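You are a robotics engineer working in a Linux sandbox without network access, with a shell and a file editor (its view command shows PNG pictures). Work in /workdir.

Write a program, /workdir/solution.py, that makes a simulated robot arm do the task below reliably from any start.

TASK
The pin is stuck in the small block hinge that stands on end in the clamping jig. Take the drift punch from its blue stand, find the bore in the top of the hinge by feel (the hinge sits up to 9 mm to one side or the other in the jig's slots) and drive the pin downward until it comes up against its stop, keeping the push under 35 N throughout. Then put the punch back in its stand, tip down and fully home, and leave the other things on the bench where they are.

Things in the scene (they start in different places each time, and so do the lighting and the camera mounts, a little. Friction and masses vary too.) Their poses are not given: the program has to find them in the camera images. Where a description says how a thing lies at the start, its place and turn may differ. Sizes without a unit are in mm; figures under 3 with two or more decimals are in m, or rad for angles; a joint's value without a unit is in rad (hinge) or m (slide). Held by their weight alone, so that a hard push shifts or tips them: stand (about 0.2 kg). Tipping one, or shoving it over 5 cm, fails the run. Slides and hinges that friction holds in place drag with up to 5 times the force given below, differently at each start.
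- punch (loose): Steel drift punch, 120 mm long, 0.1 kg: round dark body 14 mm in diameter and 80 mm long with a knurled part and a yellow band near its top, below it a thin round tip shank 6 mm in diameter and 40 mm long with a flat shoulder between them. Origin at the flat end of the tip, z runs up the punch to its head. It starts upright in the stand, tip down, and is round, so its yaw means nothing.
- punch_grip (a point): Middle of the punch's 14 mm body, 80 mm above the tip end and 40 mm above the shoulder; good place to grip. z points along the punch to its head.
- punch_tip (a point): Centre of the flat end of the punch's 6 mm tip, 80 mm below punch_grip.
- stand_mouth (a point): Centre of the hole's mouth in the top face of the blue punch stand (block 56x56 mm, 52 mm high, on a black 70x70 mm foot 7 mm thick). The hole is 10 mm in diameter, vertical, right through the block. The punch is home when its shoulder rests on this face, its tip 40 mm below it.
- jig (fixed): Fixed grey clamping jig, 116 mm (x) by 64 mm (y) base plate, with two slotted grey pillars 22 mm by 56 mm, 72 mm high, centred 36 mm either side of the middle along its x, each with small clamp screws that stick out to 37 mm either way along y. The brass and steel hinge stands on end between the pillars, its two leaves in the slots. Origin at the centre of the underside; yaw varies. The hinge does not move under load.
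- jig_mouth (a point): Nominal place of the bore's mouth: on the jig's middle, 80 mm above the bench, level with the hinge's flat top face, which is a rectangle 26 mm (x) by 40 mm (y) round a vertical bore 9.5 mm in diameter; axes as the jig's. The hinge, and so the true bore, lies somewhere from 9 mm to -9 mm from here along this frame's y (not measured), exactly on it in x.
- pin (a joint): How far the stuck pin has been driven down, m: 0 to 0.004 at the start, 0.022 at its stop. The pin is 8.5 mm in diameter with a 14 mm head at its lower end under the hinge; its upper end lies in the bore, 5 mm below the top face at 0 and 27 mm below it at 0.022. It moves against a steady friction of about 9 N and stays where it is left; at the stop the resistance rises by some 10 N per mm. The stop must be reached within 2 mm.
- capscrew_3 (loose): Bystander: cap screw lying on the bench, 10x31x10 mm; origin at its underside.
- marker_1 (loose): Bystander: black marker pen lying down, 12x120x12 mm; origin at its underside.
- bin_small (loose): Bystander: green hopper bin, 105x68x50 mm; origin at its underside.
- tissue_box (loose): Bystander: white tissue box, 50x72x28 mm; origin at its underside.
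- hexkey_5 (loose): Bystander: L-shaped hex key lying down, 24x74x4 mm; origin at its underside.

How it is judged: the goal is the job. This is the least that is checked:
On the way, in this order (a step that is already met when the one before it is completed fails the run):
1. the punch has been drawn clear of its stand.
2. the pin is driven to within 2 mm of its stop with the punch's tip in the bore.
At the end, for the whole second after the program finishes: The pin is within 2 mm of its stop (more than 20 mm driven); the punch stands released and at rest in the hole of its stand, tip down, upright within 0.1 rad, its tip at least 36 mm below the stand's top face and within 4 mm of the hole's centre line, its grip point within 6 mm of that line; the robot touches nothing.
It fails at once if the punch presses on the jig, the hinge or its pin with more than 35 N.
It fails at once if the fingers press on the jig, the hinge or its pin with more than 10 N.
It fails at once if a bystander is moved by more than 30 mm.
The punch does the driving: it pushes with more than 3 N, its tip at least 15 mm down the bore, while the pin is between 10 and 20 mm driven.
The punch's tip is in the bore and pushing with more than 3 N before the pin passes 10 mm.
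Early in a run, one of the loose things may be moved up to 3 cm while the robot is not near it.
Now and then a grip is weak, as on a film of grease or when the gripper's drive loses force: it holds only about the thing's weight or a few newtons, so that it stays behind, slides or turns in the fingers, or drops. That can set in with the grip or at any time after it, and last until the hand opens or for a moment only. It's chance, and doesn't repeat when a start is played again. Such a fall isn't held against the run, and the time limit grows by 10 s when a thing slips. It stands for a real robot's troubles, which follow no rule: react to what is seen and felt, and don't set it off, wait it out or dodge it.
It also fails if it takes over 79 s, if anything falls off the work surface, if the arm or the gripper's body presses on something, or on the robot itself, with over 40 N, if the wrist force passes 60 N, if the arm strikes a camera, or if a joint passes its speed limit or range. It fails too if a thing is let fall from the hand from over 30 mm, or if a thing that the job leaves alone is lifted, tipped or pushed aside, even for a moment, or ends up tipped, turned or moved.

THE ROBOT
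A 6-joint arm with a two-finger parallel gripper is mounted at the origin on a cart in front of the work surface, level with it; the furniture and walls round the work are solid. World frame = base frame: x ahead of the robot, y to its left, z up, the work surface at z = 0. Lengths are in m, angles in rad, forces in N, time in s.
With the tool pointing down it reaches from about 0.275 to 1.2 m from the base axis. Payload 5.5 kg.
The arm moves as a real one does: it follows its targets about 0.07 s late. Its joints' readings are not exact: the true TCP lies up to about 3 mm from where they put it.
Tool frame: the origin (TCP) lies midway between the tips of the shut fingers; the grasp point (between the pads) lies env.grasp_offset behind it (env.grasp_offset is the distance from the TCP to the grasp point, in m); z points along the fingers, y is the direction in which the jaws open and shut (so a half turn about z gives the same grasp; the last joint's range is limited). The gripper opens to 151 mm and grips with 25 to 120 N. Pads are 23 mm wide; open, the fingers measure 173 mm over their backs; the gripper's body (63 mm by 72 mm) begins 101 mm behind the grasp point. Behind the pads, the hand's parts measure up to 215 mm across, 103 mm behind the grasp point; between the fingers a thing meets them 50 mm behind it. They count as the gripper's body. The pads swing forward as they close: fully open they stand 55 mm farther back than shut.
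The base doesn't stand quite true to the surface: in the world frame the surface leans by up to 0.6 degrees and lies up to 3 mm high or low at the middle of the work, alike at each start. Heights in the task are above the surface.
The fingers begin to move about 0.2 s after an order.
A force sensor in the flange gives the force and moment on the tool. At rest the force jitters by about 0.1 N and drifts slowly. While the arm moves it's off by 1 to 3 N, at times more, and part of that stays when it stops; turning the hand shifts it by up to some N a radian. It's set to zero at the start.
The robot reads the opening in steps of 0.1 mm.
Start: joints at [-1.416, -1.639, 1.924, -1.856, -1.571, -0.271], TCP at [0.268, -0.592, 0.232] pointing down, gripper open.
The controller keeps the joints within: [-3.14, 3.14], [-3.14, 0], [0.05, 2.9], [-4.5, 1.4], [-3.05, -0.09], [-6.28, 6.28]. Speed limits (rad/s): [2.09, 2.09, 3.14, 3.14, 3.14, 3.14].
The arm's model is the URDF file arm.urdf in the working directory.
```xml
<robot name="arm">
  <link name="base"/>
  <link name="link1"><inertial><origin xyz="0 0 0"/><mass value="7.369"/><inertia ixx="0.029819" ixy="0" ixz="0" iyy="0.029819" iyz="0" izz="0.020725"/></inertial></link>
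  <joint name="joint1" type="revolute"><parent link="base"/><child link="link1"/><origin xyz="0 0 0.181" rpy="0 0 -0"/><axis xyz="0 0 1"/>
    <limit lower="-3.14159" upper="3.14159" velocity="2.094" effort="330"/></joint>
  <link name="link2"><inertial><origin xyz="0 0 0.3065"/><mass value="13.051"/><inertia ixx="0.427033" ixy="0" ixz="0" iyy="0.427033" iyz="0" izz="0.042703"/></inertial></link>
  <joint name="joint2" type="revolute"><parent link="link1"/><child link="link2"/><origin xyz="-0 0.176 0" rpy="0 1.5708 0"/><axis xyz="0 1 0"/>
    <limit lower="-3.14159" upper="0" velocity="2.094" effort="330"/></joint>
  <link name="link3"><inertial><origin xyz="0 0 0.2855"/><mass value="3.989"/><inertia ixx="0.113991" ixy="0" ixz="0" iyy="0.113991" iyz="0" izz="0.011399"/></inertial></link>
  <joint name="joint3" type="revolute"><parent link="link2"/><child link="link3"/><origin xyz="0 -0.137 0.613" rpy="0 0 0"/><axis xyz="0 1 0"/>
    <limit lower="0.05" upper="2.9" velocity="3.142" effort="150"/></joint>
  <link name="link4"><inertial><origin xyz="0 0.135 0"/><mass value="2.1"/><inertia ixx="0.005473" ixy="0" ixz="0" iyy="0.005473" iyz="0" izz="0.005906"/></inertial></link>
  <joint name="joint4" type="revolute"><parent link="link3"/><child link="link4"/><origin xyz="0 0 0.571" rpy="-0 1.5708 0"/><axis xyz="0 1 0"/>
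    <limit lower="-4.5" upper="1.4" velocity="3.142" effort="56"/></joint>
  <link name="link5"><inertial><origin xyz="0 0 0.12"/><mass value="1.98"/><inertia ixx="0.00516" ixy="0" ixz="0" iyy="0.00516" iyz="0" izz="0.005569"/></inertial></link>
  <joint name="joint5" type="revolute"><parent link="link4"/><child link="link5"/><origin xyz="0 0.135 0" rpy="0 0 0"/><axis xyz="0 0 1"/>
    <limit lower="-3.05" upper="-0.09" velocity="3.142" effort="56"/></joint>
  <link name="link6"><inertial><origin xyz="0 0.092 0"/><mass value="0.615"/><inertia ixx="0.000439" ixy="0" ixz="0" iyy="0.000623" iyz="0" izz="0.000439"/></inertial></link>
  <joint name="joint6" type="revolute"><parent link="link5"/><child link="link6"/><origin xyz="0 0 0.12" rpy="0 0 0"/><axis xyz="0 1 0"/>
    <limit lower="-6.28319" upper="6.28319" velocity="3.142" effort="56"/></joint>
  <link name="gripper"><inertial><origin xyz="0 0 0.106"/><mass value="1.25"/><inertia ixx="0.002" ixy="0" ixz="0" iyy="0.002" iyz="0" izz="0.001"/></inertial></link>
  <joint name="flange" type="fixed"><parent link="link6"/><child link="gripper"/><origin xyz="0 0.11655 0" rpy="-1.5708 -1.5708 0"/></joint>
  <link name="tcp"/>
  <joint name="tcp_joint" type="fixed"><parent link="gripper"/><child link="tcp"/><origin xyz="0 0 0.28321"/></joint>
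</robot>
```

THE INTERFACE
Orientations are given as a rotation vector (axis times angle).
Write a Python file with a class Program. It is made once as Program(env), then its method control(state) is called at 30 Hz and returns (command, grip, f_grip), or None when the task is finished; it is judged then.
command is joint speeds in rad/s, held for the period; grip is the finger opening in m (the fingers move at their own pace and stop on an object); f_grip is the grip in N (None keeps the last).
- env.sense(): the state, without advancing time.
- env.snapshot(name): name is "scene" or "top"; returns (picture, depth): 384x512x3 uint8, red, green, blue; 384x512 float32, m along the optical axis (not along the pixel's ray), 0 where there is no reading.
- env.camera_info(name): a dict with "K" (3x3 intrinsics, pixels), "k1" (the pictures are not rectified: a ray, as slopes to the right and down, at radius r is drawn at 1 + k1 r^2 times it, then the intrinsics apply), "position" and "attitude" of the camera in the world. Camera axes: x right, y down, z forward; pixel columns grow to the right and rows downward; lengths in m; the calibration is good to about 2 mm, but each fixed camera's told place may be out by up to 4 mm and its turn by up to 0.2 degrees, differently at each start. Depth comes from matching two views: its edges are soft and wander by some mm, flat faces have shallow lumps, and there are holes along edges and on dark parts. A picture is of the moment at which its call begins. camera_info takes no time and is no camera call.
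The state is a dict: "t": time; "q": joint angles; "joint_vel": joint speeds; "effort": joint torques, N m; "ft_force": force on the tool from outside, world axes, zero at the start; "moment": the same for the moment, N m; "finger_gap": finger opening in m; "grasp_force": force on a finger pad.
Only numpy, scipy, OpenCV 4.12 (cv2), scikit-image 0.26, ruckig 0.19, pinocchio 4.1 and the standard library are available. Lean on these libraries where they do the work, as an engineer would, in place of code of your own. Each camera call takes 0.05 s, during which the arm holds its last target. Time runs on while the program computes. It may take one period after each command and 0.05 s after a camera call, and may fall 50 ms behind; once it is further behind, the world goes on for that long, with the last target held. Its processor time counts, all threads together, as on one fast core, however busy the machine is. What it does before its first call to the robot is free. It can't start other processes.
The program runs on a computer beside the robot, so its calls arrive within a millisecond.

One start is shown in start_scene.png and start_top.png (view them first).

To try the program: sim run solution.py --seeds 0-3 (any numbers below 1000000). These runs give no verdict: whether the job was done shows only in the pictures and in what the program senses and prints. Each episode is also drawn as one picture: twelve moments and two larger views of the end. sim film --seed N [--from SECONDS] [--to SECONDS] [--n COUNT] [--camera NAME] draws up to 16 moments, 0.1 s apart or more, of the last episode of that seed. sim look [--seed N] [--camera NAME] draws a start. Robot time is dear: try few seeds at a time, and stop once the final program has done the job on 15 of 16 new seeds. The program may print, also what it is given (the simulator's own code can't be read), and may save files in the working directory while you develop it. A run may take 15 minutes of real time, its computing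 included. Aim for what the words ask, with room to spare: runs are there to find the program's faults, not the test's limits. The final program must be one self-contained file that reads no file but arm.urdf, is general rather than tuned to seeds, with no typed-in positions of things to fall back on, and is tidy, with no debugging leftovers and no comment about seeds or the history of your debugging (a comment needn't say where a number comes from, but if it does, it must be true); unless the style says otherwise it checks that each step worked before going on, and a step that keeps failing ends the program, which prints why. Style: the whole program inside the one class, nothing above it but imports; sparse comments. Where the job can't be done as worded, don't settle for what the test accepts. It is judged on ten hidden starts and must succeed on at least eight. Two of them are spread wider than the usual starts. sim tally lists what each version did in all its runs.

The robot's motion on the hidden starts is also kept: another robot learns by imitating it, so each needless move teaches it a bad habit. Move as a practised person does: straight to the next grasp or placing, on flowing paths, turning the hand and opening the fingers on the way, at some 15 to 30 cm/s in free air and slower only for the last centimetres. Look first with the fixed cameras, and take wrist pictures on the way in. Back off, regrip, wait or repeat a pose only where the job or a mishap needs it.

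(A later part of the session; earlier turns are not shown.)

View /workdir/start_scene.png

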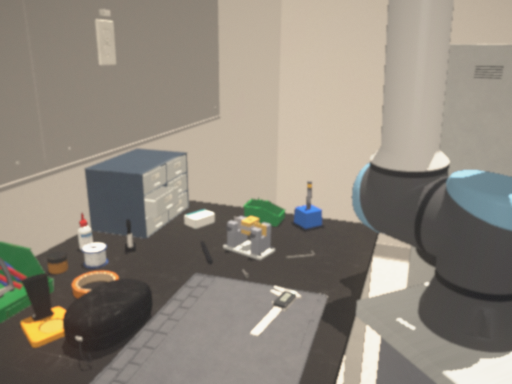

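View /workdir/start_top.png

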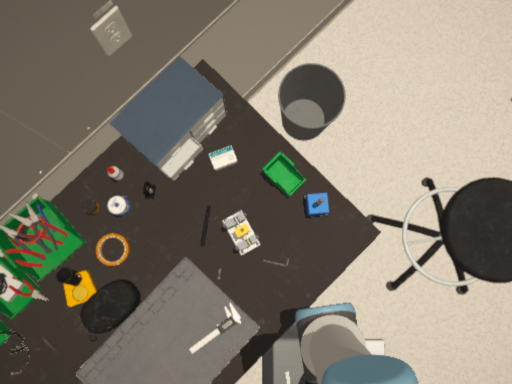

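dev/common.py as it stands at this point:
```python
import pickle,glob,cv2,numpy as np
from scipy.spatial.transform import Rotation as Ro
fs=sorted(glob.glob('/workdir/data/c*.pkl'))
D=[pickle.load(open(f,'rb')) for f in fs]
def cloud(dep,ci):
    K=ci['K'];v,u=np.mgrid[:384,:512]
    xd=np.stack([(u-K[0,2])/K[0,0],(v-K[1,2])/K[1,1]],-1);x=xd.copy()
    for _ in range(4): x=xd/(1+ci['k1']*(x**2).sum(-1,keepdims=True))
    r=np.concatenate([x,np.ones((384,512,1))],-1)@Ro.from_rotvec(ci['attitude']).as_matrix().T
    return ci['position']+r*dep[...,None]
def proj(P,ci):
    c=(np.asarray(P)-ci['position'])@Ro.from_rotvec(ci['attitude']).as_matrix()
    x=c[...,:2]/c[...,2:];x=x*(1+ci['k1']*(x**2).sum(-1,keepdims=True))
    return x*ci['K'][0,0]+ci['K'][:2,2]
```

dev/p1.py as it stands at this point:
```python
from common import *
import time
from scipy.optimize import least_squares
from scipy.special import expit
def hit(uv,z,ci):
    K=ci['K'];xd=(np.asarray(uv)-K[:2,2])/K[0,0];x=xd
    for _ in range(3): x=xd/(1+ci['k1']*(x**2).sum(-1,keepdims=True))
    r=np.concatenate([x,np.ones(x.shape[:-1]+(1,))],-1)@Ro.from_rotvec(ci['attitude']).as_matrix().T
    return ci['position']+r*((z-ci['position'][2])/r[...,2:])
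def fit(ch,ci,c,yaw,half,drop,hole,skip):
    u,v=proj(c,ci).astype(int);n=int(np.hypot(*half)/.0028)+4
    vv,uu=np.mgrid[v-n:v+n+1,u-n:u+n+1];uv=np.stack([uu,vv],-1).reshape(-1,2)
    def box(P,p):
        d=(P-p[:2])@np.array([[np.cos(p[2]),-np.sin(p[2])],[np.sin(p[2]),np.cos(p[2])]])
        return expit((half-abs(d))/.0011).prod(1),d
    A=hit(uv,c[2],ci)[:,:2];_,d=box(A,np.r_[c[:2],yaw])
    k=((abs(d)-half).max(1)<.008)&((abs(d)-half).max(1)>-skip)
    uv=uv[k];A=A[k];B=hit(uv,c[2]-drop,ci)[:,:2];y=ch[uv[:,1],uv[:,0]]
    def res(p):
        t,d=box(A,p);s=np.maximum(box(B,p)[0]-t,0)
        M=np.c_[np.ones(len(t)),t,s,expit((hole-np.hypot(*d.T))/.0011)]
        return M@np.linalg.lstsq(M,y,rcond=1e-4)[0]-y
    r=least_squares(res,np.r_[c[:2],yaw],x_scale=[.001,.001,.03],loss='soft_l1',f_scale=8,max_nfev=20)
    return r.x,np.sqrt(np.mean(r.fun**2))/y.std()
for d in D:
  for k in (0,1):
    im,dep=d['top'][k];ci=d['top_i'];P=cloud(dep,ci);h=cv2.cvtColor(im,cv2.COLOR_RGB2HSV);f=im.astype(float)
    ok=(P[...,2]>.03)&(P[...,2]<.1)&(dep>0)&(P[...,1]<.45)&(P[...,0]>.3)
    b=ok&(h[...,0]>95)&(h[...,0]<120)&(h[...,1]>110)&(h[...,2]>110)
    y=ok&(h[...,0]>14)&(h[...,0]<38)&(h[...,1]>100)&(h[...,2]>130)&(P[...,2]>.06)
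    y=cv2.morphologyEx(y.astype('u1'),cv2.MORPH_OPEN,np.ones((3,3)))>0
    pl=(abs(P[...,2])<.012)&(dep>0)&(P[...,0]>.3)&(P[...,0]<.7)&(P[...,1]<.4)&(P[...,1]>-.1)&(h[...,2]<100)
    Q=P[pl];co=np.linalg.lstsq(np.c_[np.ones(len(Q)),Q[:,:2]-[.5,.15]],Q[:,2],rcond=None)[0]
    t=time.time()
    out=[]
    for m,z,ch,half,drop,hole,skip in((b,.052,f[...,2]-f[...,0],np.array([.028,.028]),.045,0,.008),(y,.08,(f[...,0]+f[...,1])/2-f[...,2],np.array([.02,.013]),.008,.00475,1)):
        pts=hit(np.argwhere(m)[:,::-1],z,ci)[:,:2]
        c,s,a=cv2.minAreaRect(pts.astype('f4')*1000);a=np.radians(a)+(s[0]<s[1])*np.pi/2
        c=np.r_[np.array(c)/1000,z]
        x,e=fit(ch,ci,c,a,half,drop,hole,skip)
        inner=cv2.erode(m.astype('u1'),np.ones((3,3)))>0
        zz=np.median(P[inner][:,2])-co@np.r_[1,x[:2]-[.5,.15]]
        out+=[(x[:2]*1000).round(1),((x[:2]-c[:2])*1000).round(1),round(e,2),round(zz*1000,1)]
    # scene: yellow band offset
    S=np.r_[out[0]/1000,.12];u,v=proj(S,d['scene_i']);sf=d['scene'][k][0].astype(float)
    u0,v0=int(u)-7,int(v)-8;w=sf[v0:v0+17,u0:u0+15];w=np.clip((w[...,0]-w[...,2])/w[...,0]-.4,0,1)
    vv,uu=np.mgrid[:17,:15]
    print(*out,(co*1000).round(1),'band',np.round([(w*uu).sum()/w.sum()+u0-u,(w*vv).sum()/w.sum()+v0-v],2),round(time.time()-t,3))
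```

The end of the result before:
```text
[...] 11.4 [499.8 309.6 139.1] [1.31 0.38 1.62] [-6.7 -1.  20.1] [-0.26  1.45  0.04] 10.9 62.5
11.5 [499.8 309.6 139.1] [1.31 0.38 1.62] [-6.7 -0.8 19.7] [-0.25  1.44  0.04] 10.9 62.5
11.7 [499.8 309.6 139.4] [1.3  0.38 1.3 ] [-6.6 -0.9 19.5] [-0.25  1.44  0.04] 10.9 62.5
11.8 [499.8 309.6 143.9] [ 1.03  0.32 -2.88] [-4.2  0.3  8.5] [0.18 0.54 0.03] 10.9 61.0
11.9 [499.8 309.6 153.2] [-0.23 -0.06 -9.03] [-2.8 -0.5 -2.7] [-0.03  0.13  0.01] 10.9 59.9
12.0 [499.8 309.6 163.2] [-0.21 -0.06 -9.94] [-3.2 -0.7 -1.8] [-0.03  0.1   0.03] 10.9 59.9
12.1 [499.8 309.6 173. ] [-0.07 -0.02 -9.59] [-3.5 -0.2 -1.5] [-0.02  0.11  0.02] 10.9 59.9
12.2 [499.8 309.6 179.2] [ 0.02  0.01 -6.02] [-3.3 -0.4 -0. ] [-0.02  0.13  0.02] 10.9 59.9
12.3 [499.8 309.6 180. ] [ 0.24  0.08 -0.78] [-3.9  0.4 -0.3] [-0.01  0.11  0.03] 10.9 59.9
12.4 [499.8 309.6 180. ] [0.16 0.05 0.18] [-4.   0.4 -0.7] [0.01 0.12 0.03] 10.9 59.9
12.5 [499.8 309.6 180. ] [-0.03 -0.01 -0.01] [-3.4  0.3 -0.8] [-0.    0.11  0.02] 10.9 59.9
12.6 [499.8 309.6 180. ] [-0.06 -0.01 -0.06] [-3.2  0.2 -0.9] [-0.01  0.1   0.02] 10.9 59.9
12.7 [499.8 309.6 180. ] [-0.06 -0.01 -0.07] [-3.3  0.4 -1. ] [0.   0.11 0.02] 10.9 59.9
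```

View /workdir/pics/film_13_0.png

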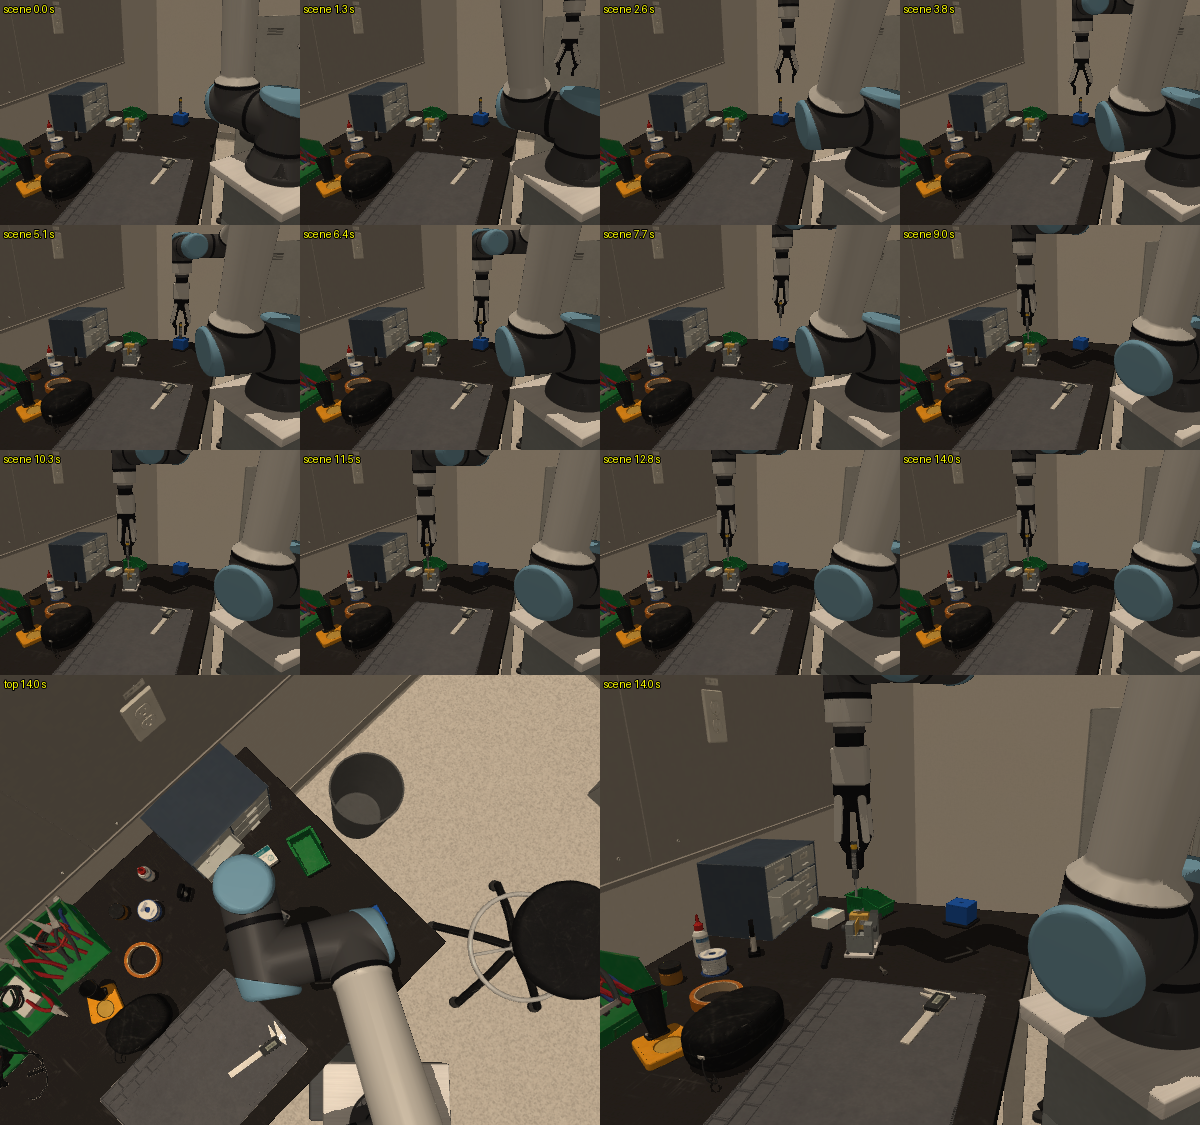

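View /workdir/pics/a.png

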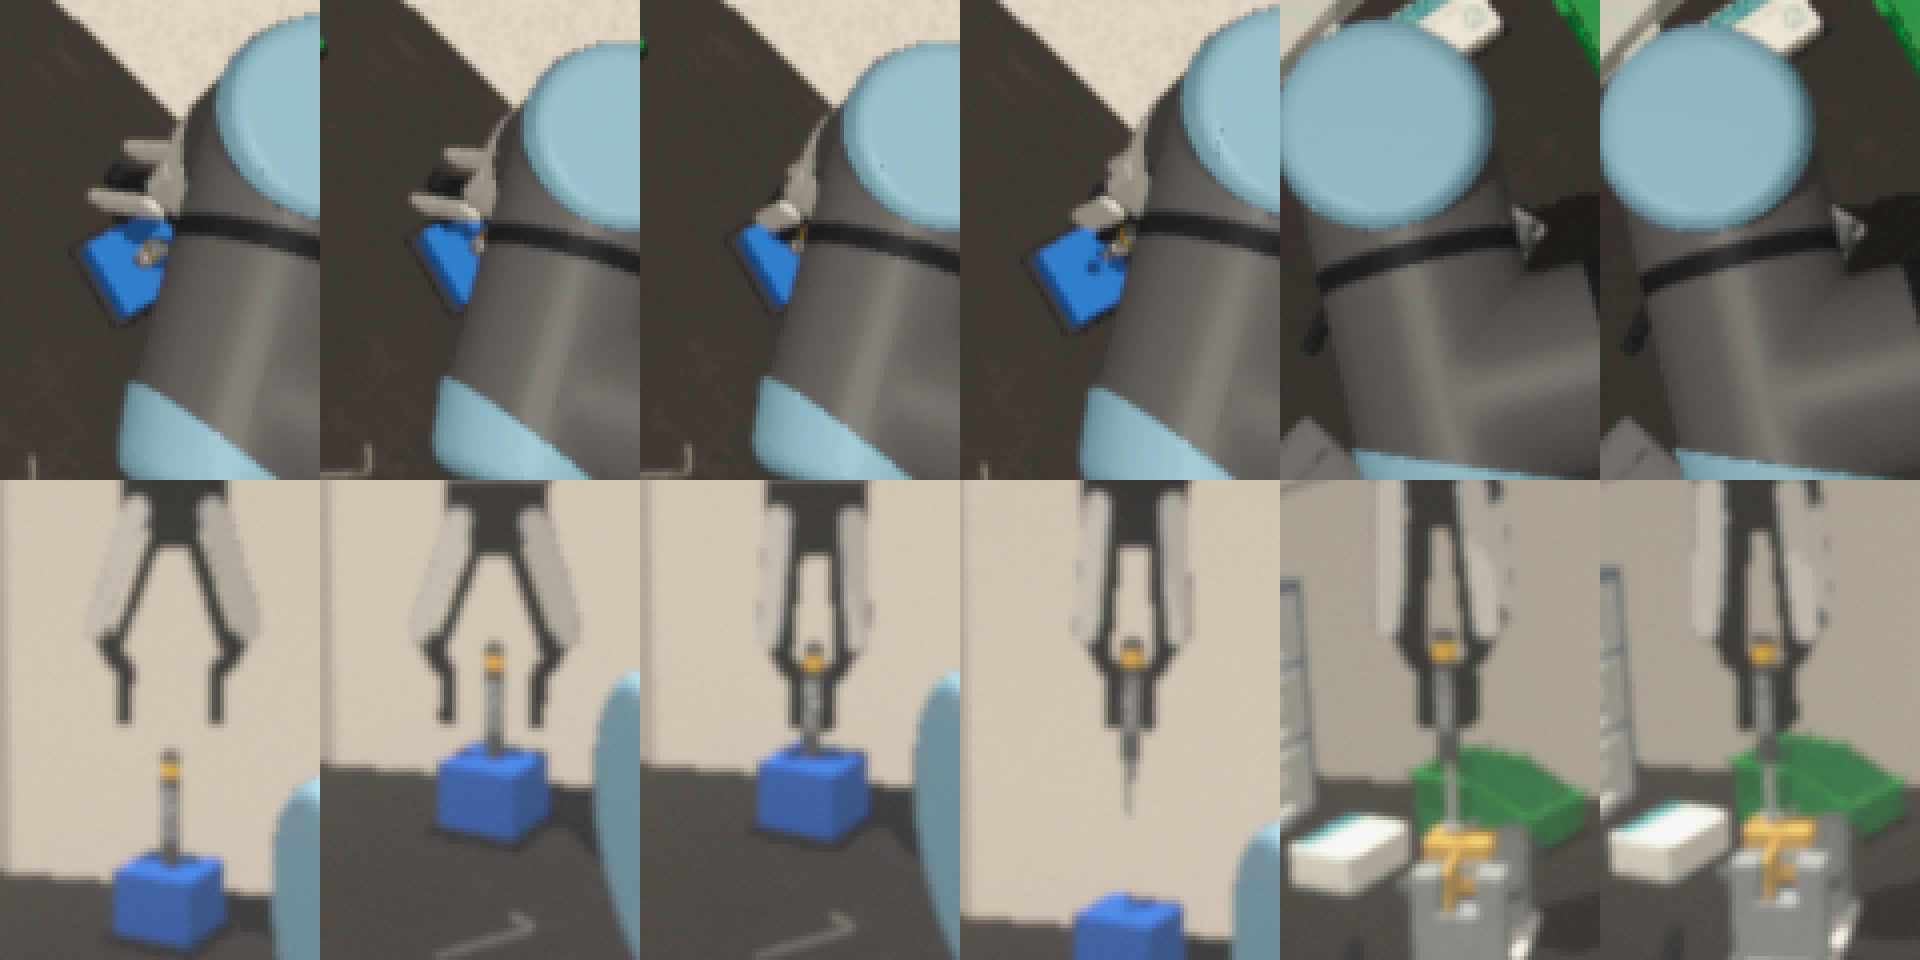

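```bash
cd /workdir; cat > dev/v4.py <<'E'
from common import *
log,pics=pickle.load(open('data/x.pkl','rb'))
r=[];Z=9
for k,c in((0,[.5142,.0361,.09]),(2,None),(3,None),(4,None),(0,[.4998,.3096,.12]),(5,None)):
    p=pics[k];(im,dep),ci=p['scene'];T=p['T'][:3,3] if c is None else np.array(c)
    u,v=proj(T,ci).astype(int);u-=18;v-=32
    o=cv2.resize(im[v:v+70,u:u+36,::-1],None,fx=Z,fy=Z,interpolation=cv2.INTER_CUBIC)
    pts=[T+[0,0,z] for z in(-.062,-.022,0,.046)] if c is None else [[*c[:2],z] for z in(.052,.08,.12)]
    for q in pts: cv2.circle(o,tuple(((proj(q,ci)-[u,v]+.5)*Z).astype(int)),2,(0,0,255),-1)
    z=dep[v:v+70,u:u+36];z0=((T-ci['position'])@Ro.from_rotvec(ci['attitude']).as_matrix())[2]
    zz=cv2.applyColorMap((np.clip((z-z0)/.1+.5,0,1)*255).astype('u1'),cv2.COLORMAP_TURBO);zz[z==0]=0
    r.append(np.vstack([o,cv2.resize(zz,None,fx=Z,fy=Z,interpolation=0)]))
cv2.imwrite('pics/a.png',np.hstack(r))
E
python dev/v4.py
```

View /workdir/pics/a.png

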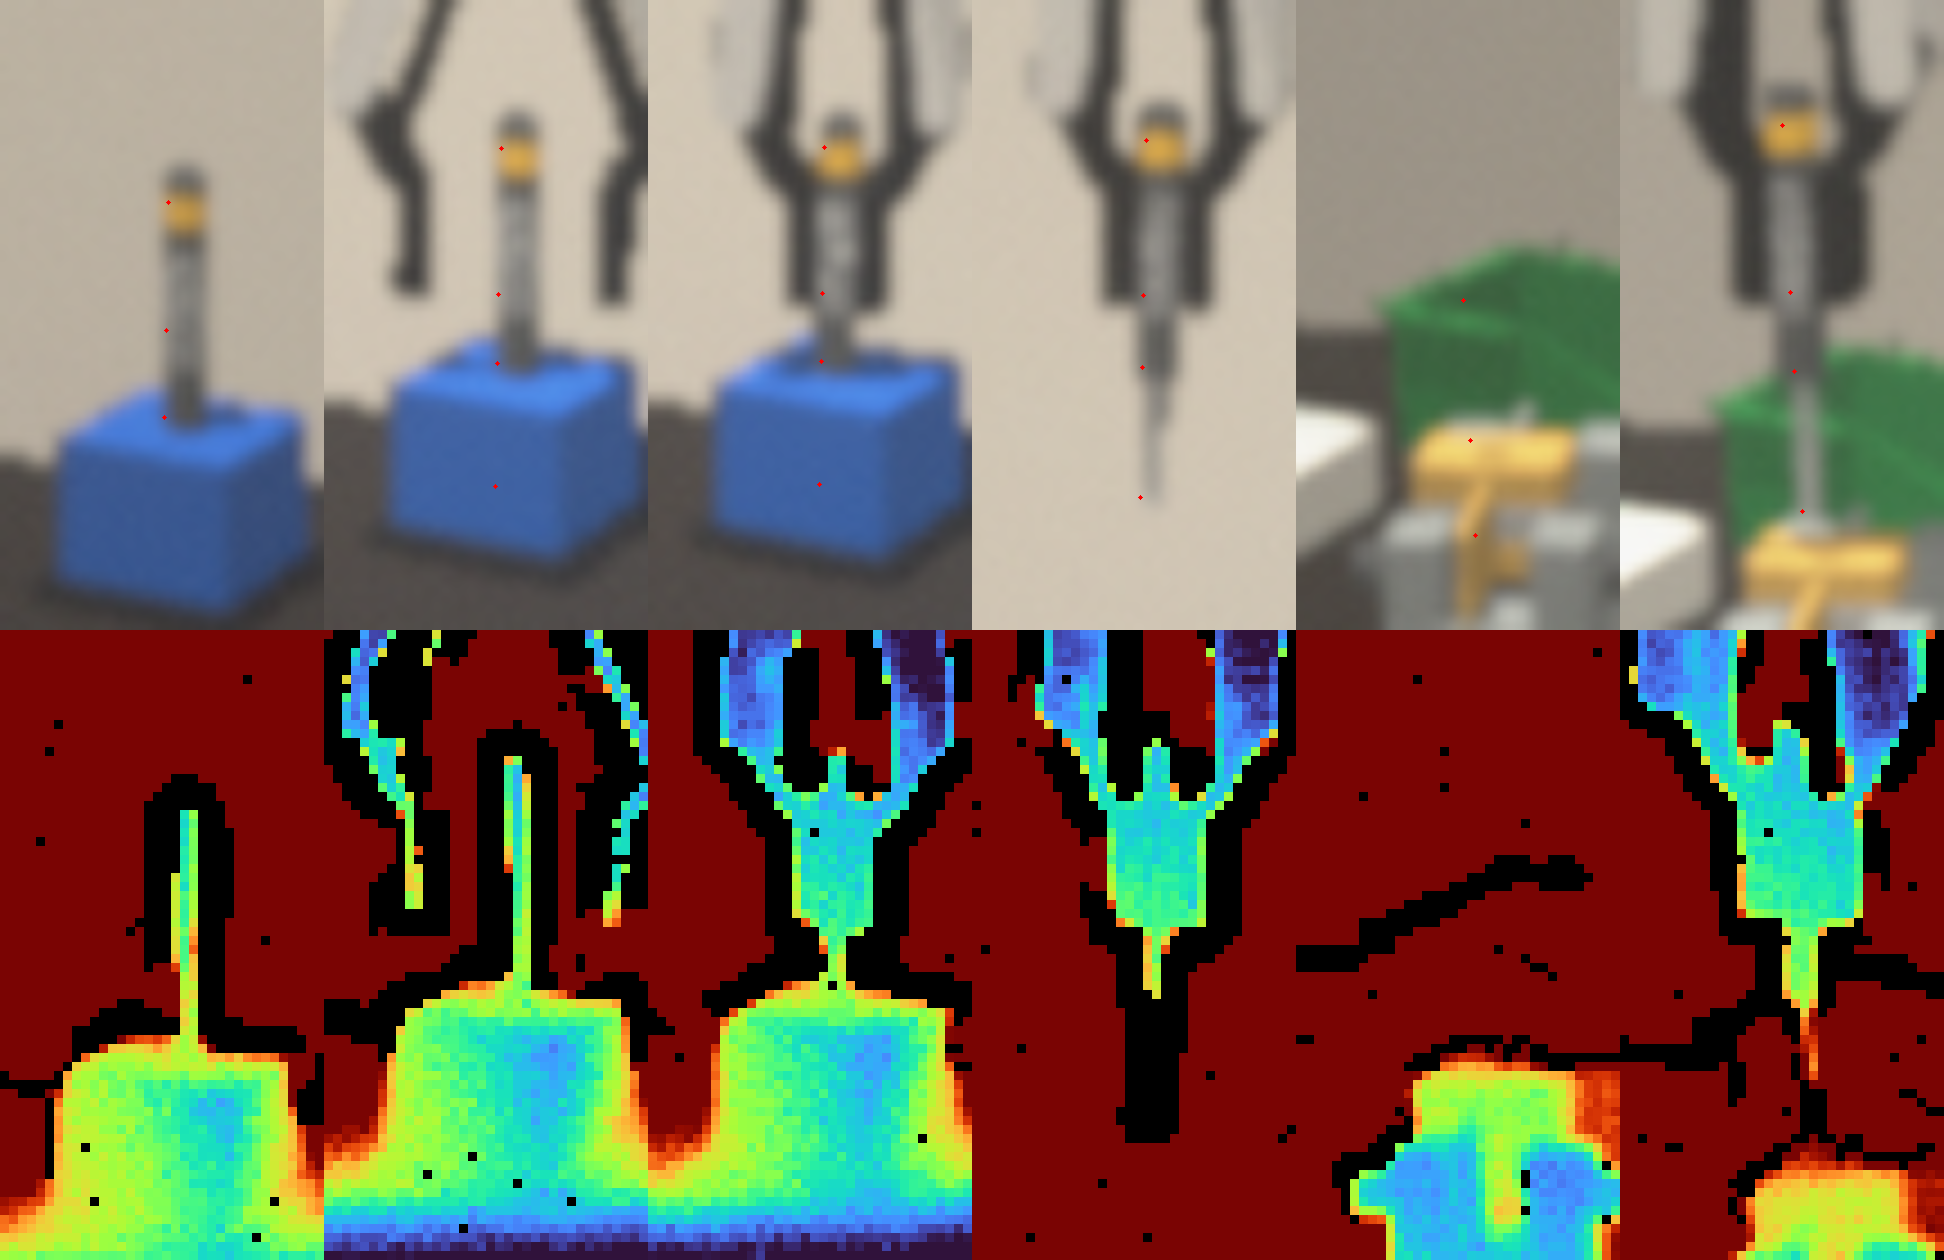

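```bash
cd /workdir; cat > dev/p2.py <<'E'
exec(open('dev/p1.py').read().split('for d in D:')[0])
tiles=[]
for d in D:
    im,dep=d['top'][0];ci=d['top_i'];P=cloud(dep,ci);h=cv2.cvtColor(im,cv2.COLOR_RGB2HSV);f=im.astype(float)
    y=(P[...,2]<.1)&(dep>0)&(P[...,1]<.45)&(P[...,0]>.3)&(h[...,0]>14)&(h[...,0]<38)&(h[...,1]>100)&(h[...,2]>130)&(P[...,2]>.06)
    y=cv2.morphologyEx(y.astype('u1'),cv2.MORPH_OPEN,np.ones((3,3)))>0
    pts=hit(np.argwhere(y)[:,::-1],.08,ci)[:,:2]
    c,s,a=cv2.minAreaRect(pts.astype('f4')*1000);a=np.radians(a)+(s[0]<s[1])*np.pi/2
    x,e=fit((f[...,0]+f[...,1])/2-f[...,2],ci,np.r_[np.array(c)/1000,.08],a,np.array([.02,.013]),.008,.00475,1)
    ci=d['scene_i'];im=d['scene'][0][0];R=Ro.from_euler('z',x[2]).as_matrix()
    C=np.array([[i*.02,j*.013,k] for i in(-1,1) for j in(-1,1) for k in(0,-.007)])@R.T+[*x[:2],.08]
    H=cv2.convexHull(proj(C,ci).astype('f4'))[:,0].astype(float)
    E=np.roll(H,-1,0)-H;N=np.c_[E[:,1],-E[:,0]]/np.linalg.norm(E,axis=1)[:,None]
    u,v=proj([*x[:2],.08],ci).astype(int);vv,uu=np.mgrid[v-9:v+9,u-16:u+17];uv=np.stack([uu,vv],-1).reshape(-1,2)
    p=im[uv[:,1],uv[:,0]].astype(float);Y=np.minimum(p[:,0],1.3*p[:,1])-p[:,2]
    Y=np.clip((Y/np.percentile(Y,95)-.25)/.5,0,1)
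    def res(s):
        sd=((uv[:,None]-s-H)*N).sum(-1).max(1)
        return expit(-sd/.4)-Y
    r=least_squares(res,[0,0]);print(r.x.round(2),round(r.cost,1), h[y].mean(0).round())
    o=cv2.resize(im[v-12:v+18,u-20:u+20,::-1],None,fx=10,fy=10,interpolation=0)
    cv2.polylines(o,[((H+r.x-[u-20,v-12]+.5)*10).astype('i4')],True,(255,0,0))
    tiles.append(o)
cv2.imwrite('pics/a.png',np.vstack([np.hstack(tiles[i:i+4]) for i in(0,4,8)]))
E
PYTHONPATH=dev python dev/p2.py
```

View /workdir/pics/a.png

```text
Traceback (most recent call last):
  File "/workdir/dev/p2.py", line 1, in <module>
    exec(open('dev/p1.py').read().split('for d in D:')[0])
    ~~~~^^^^^^^^^^^^^^^^^^^^^^^^^^^^^^^^^^^^^^^^^^^^^^^^^^
  File "<string>", line 1, in <module>
  File "/workdir/dev/common.py", line 1, in <module>
    import pickle,glob,cv2,numpy as np
ModuleNotFoundError: No module named 'cv2'
```

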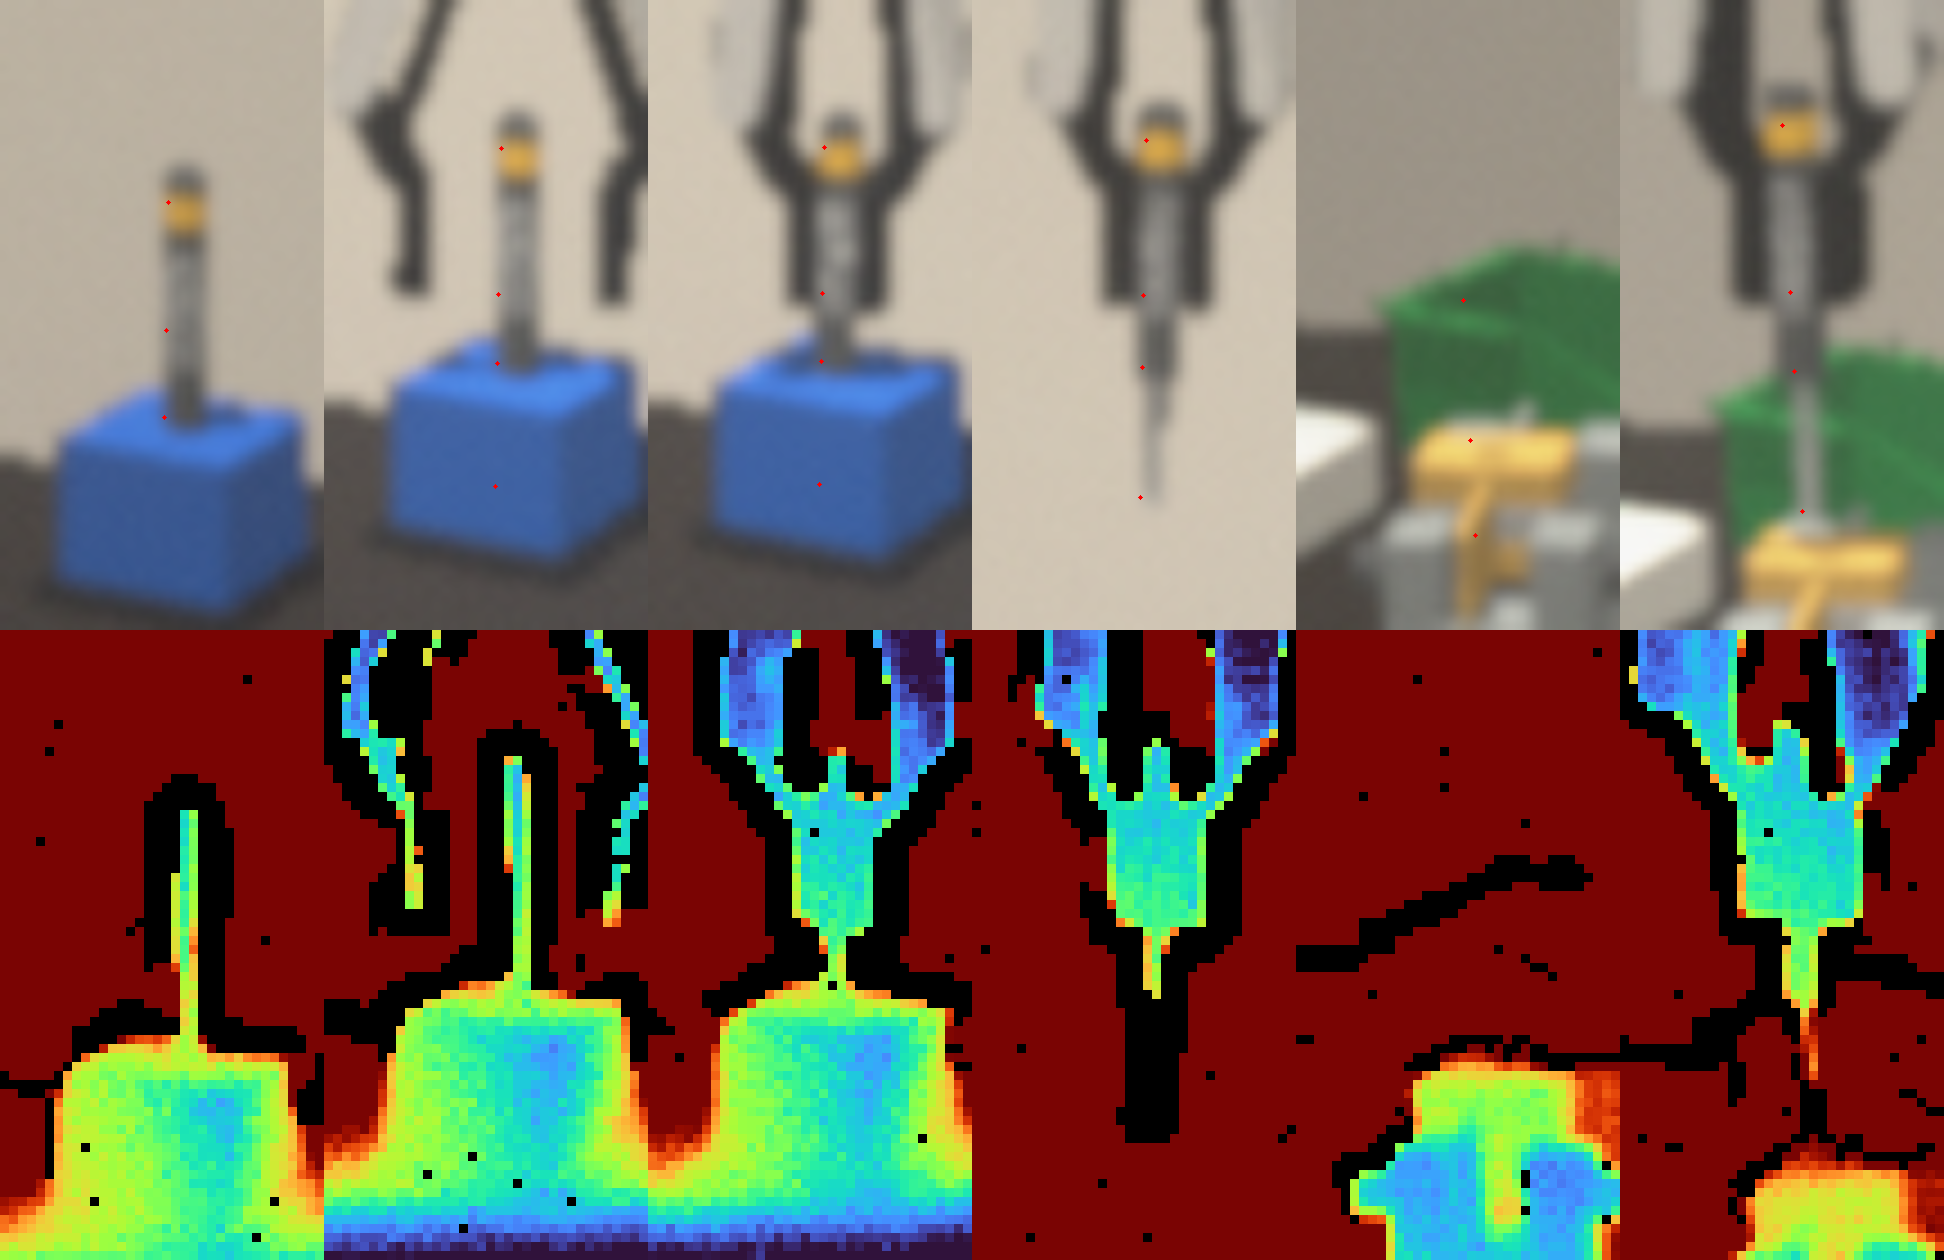

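```bash
cd /workdir; python dev/p2.py
```

View /workdir/pics/a.png

```text
[1.1  0.43] 23.4 [ 20. 177. 208.]
[2.5  1.31] 7.0 [ 23. 161. 242.]
[-2.06 -0.78] 11.8 [ 22. 161. 229.]
[-0.24  2.29] 8.4 [ 23. 168. 230.]
[-1.29 -0.77] 7.4 [ 28. 158. 224.]
[-1.34 -0.19] 14.5 [ 31. 152. 221.]
[-0.9  -0.93] 9.9 [ 28. 143. 202.]
[-1.26 -2.04] 15.3 [ 28. 161. 224.]
[1.38 1.11] 12.7 [ 27. 156. 222.]
[0.93 1.09] 12.1 [ 30. 145. 210.]
[ 0.8  -0.25] 24.6 [ 23. 171. 234.]
[-1.16  0.33] 6.4 [ 22. 173. 213.]
```

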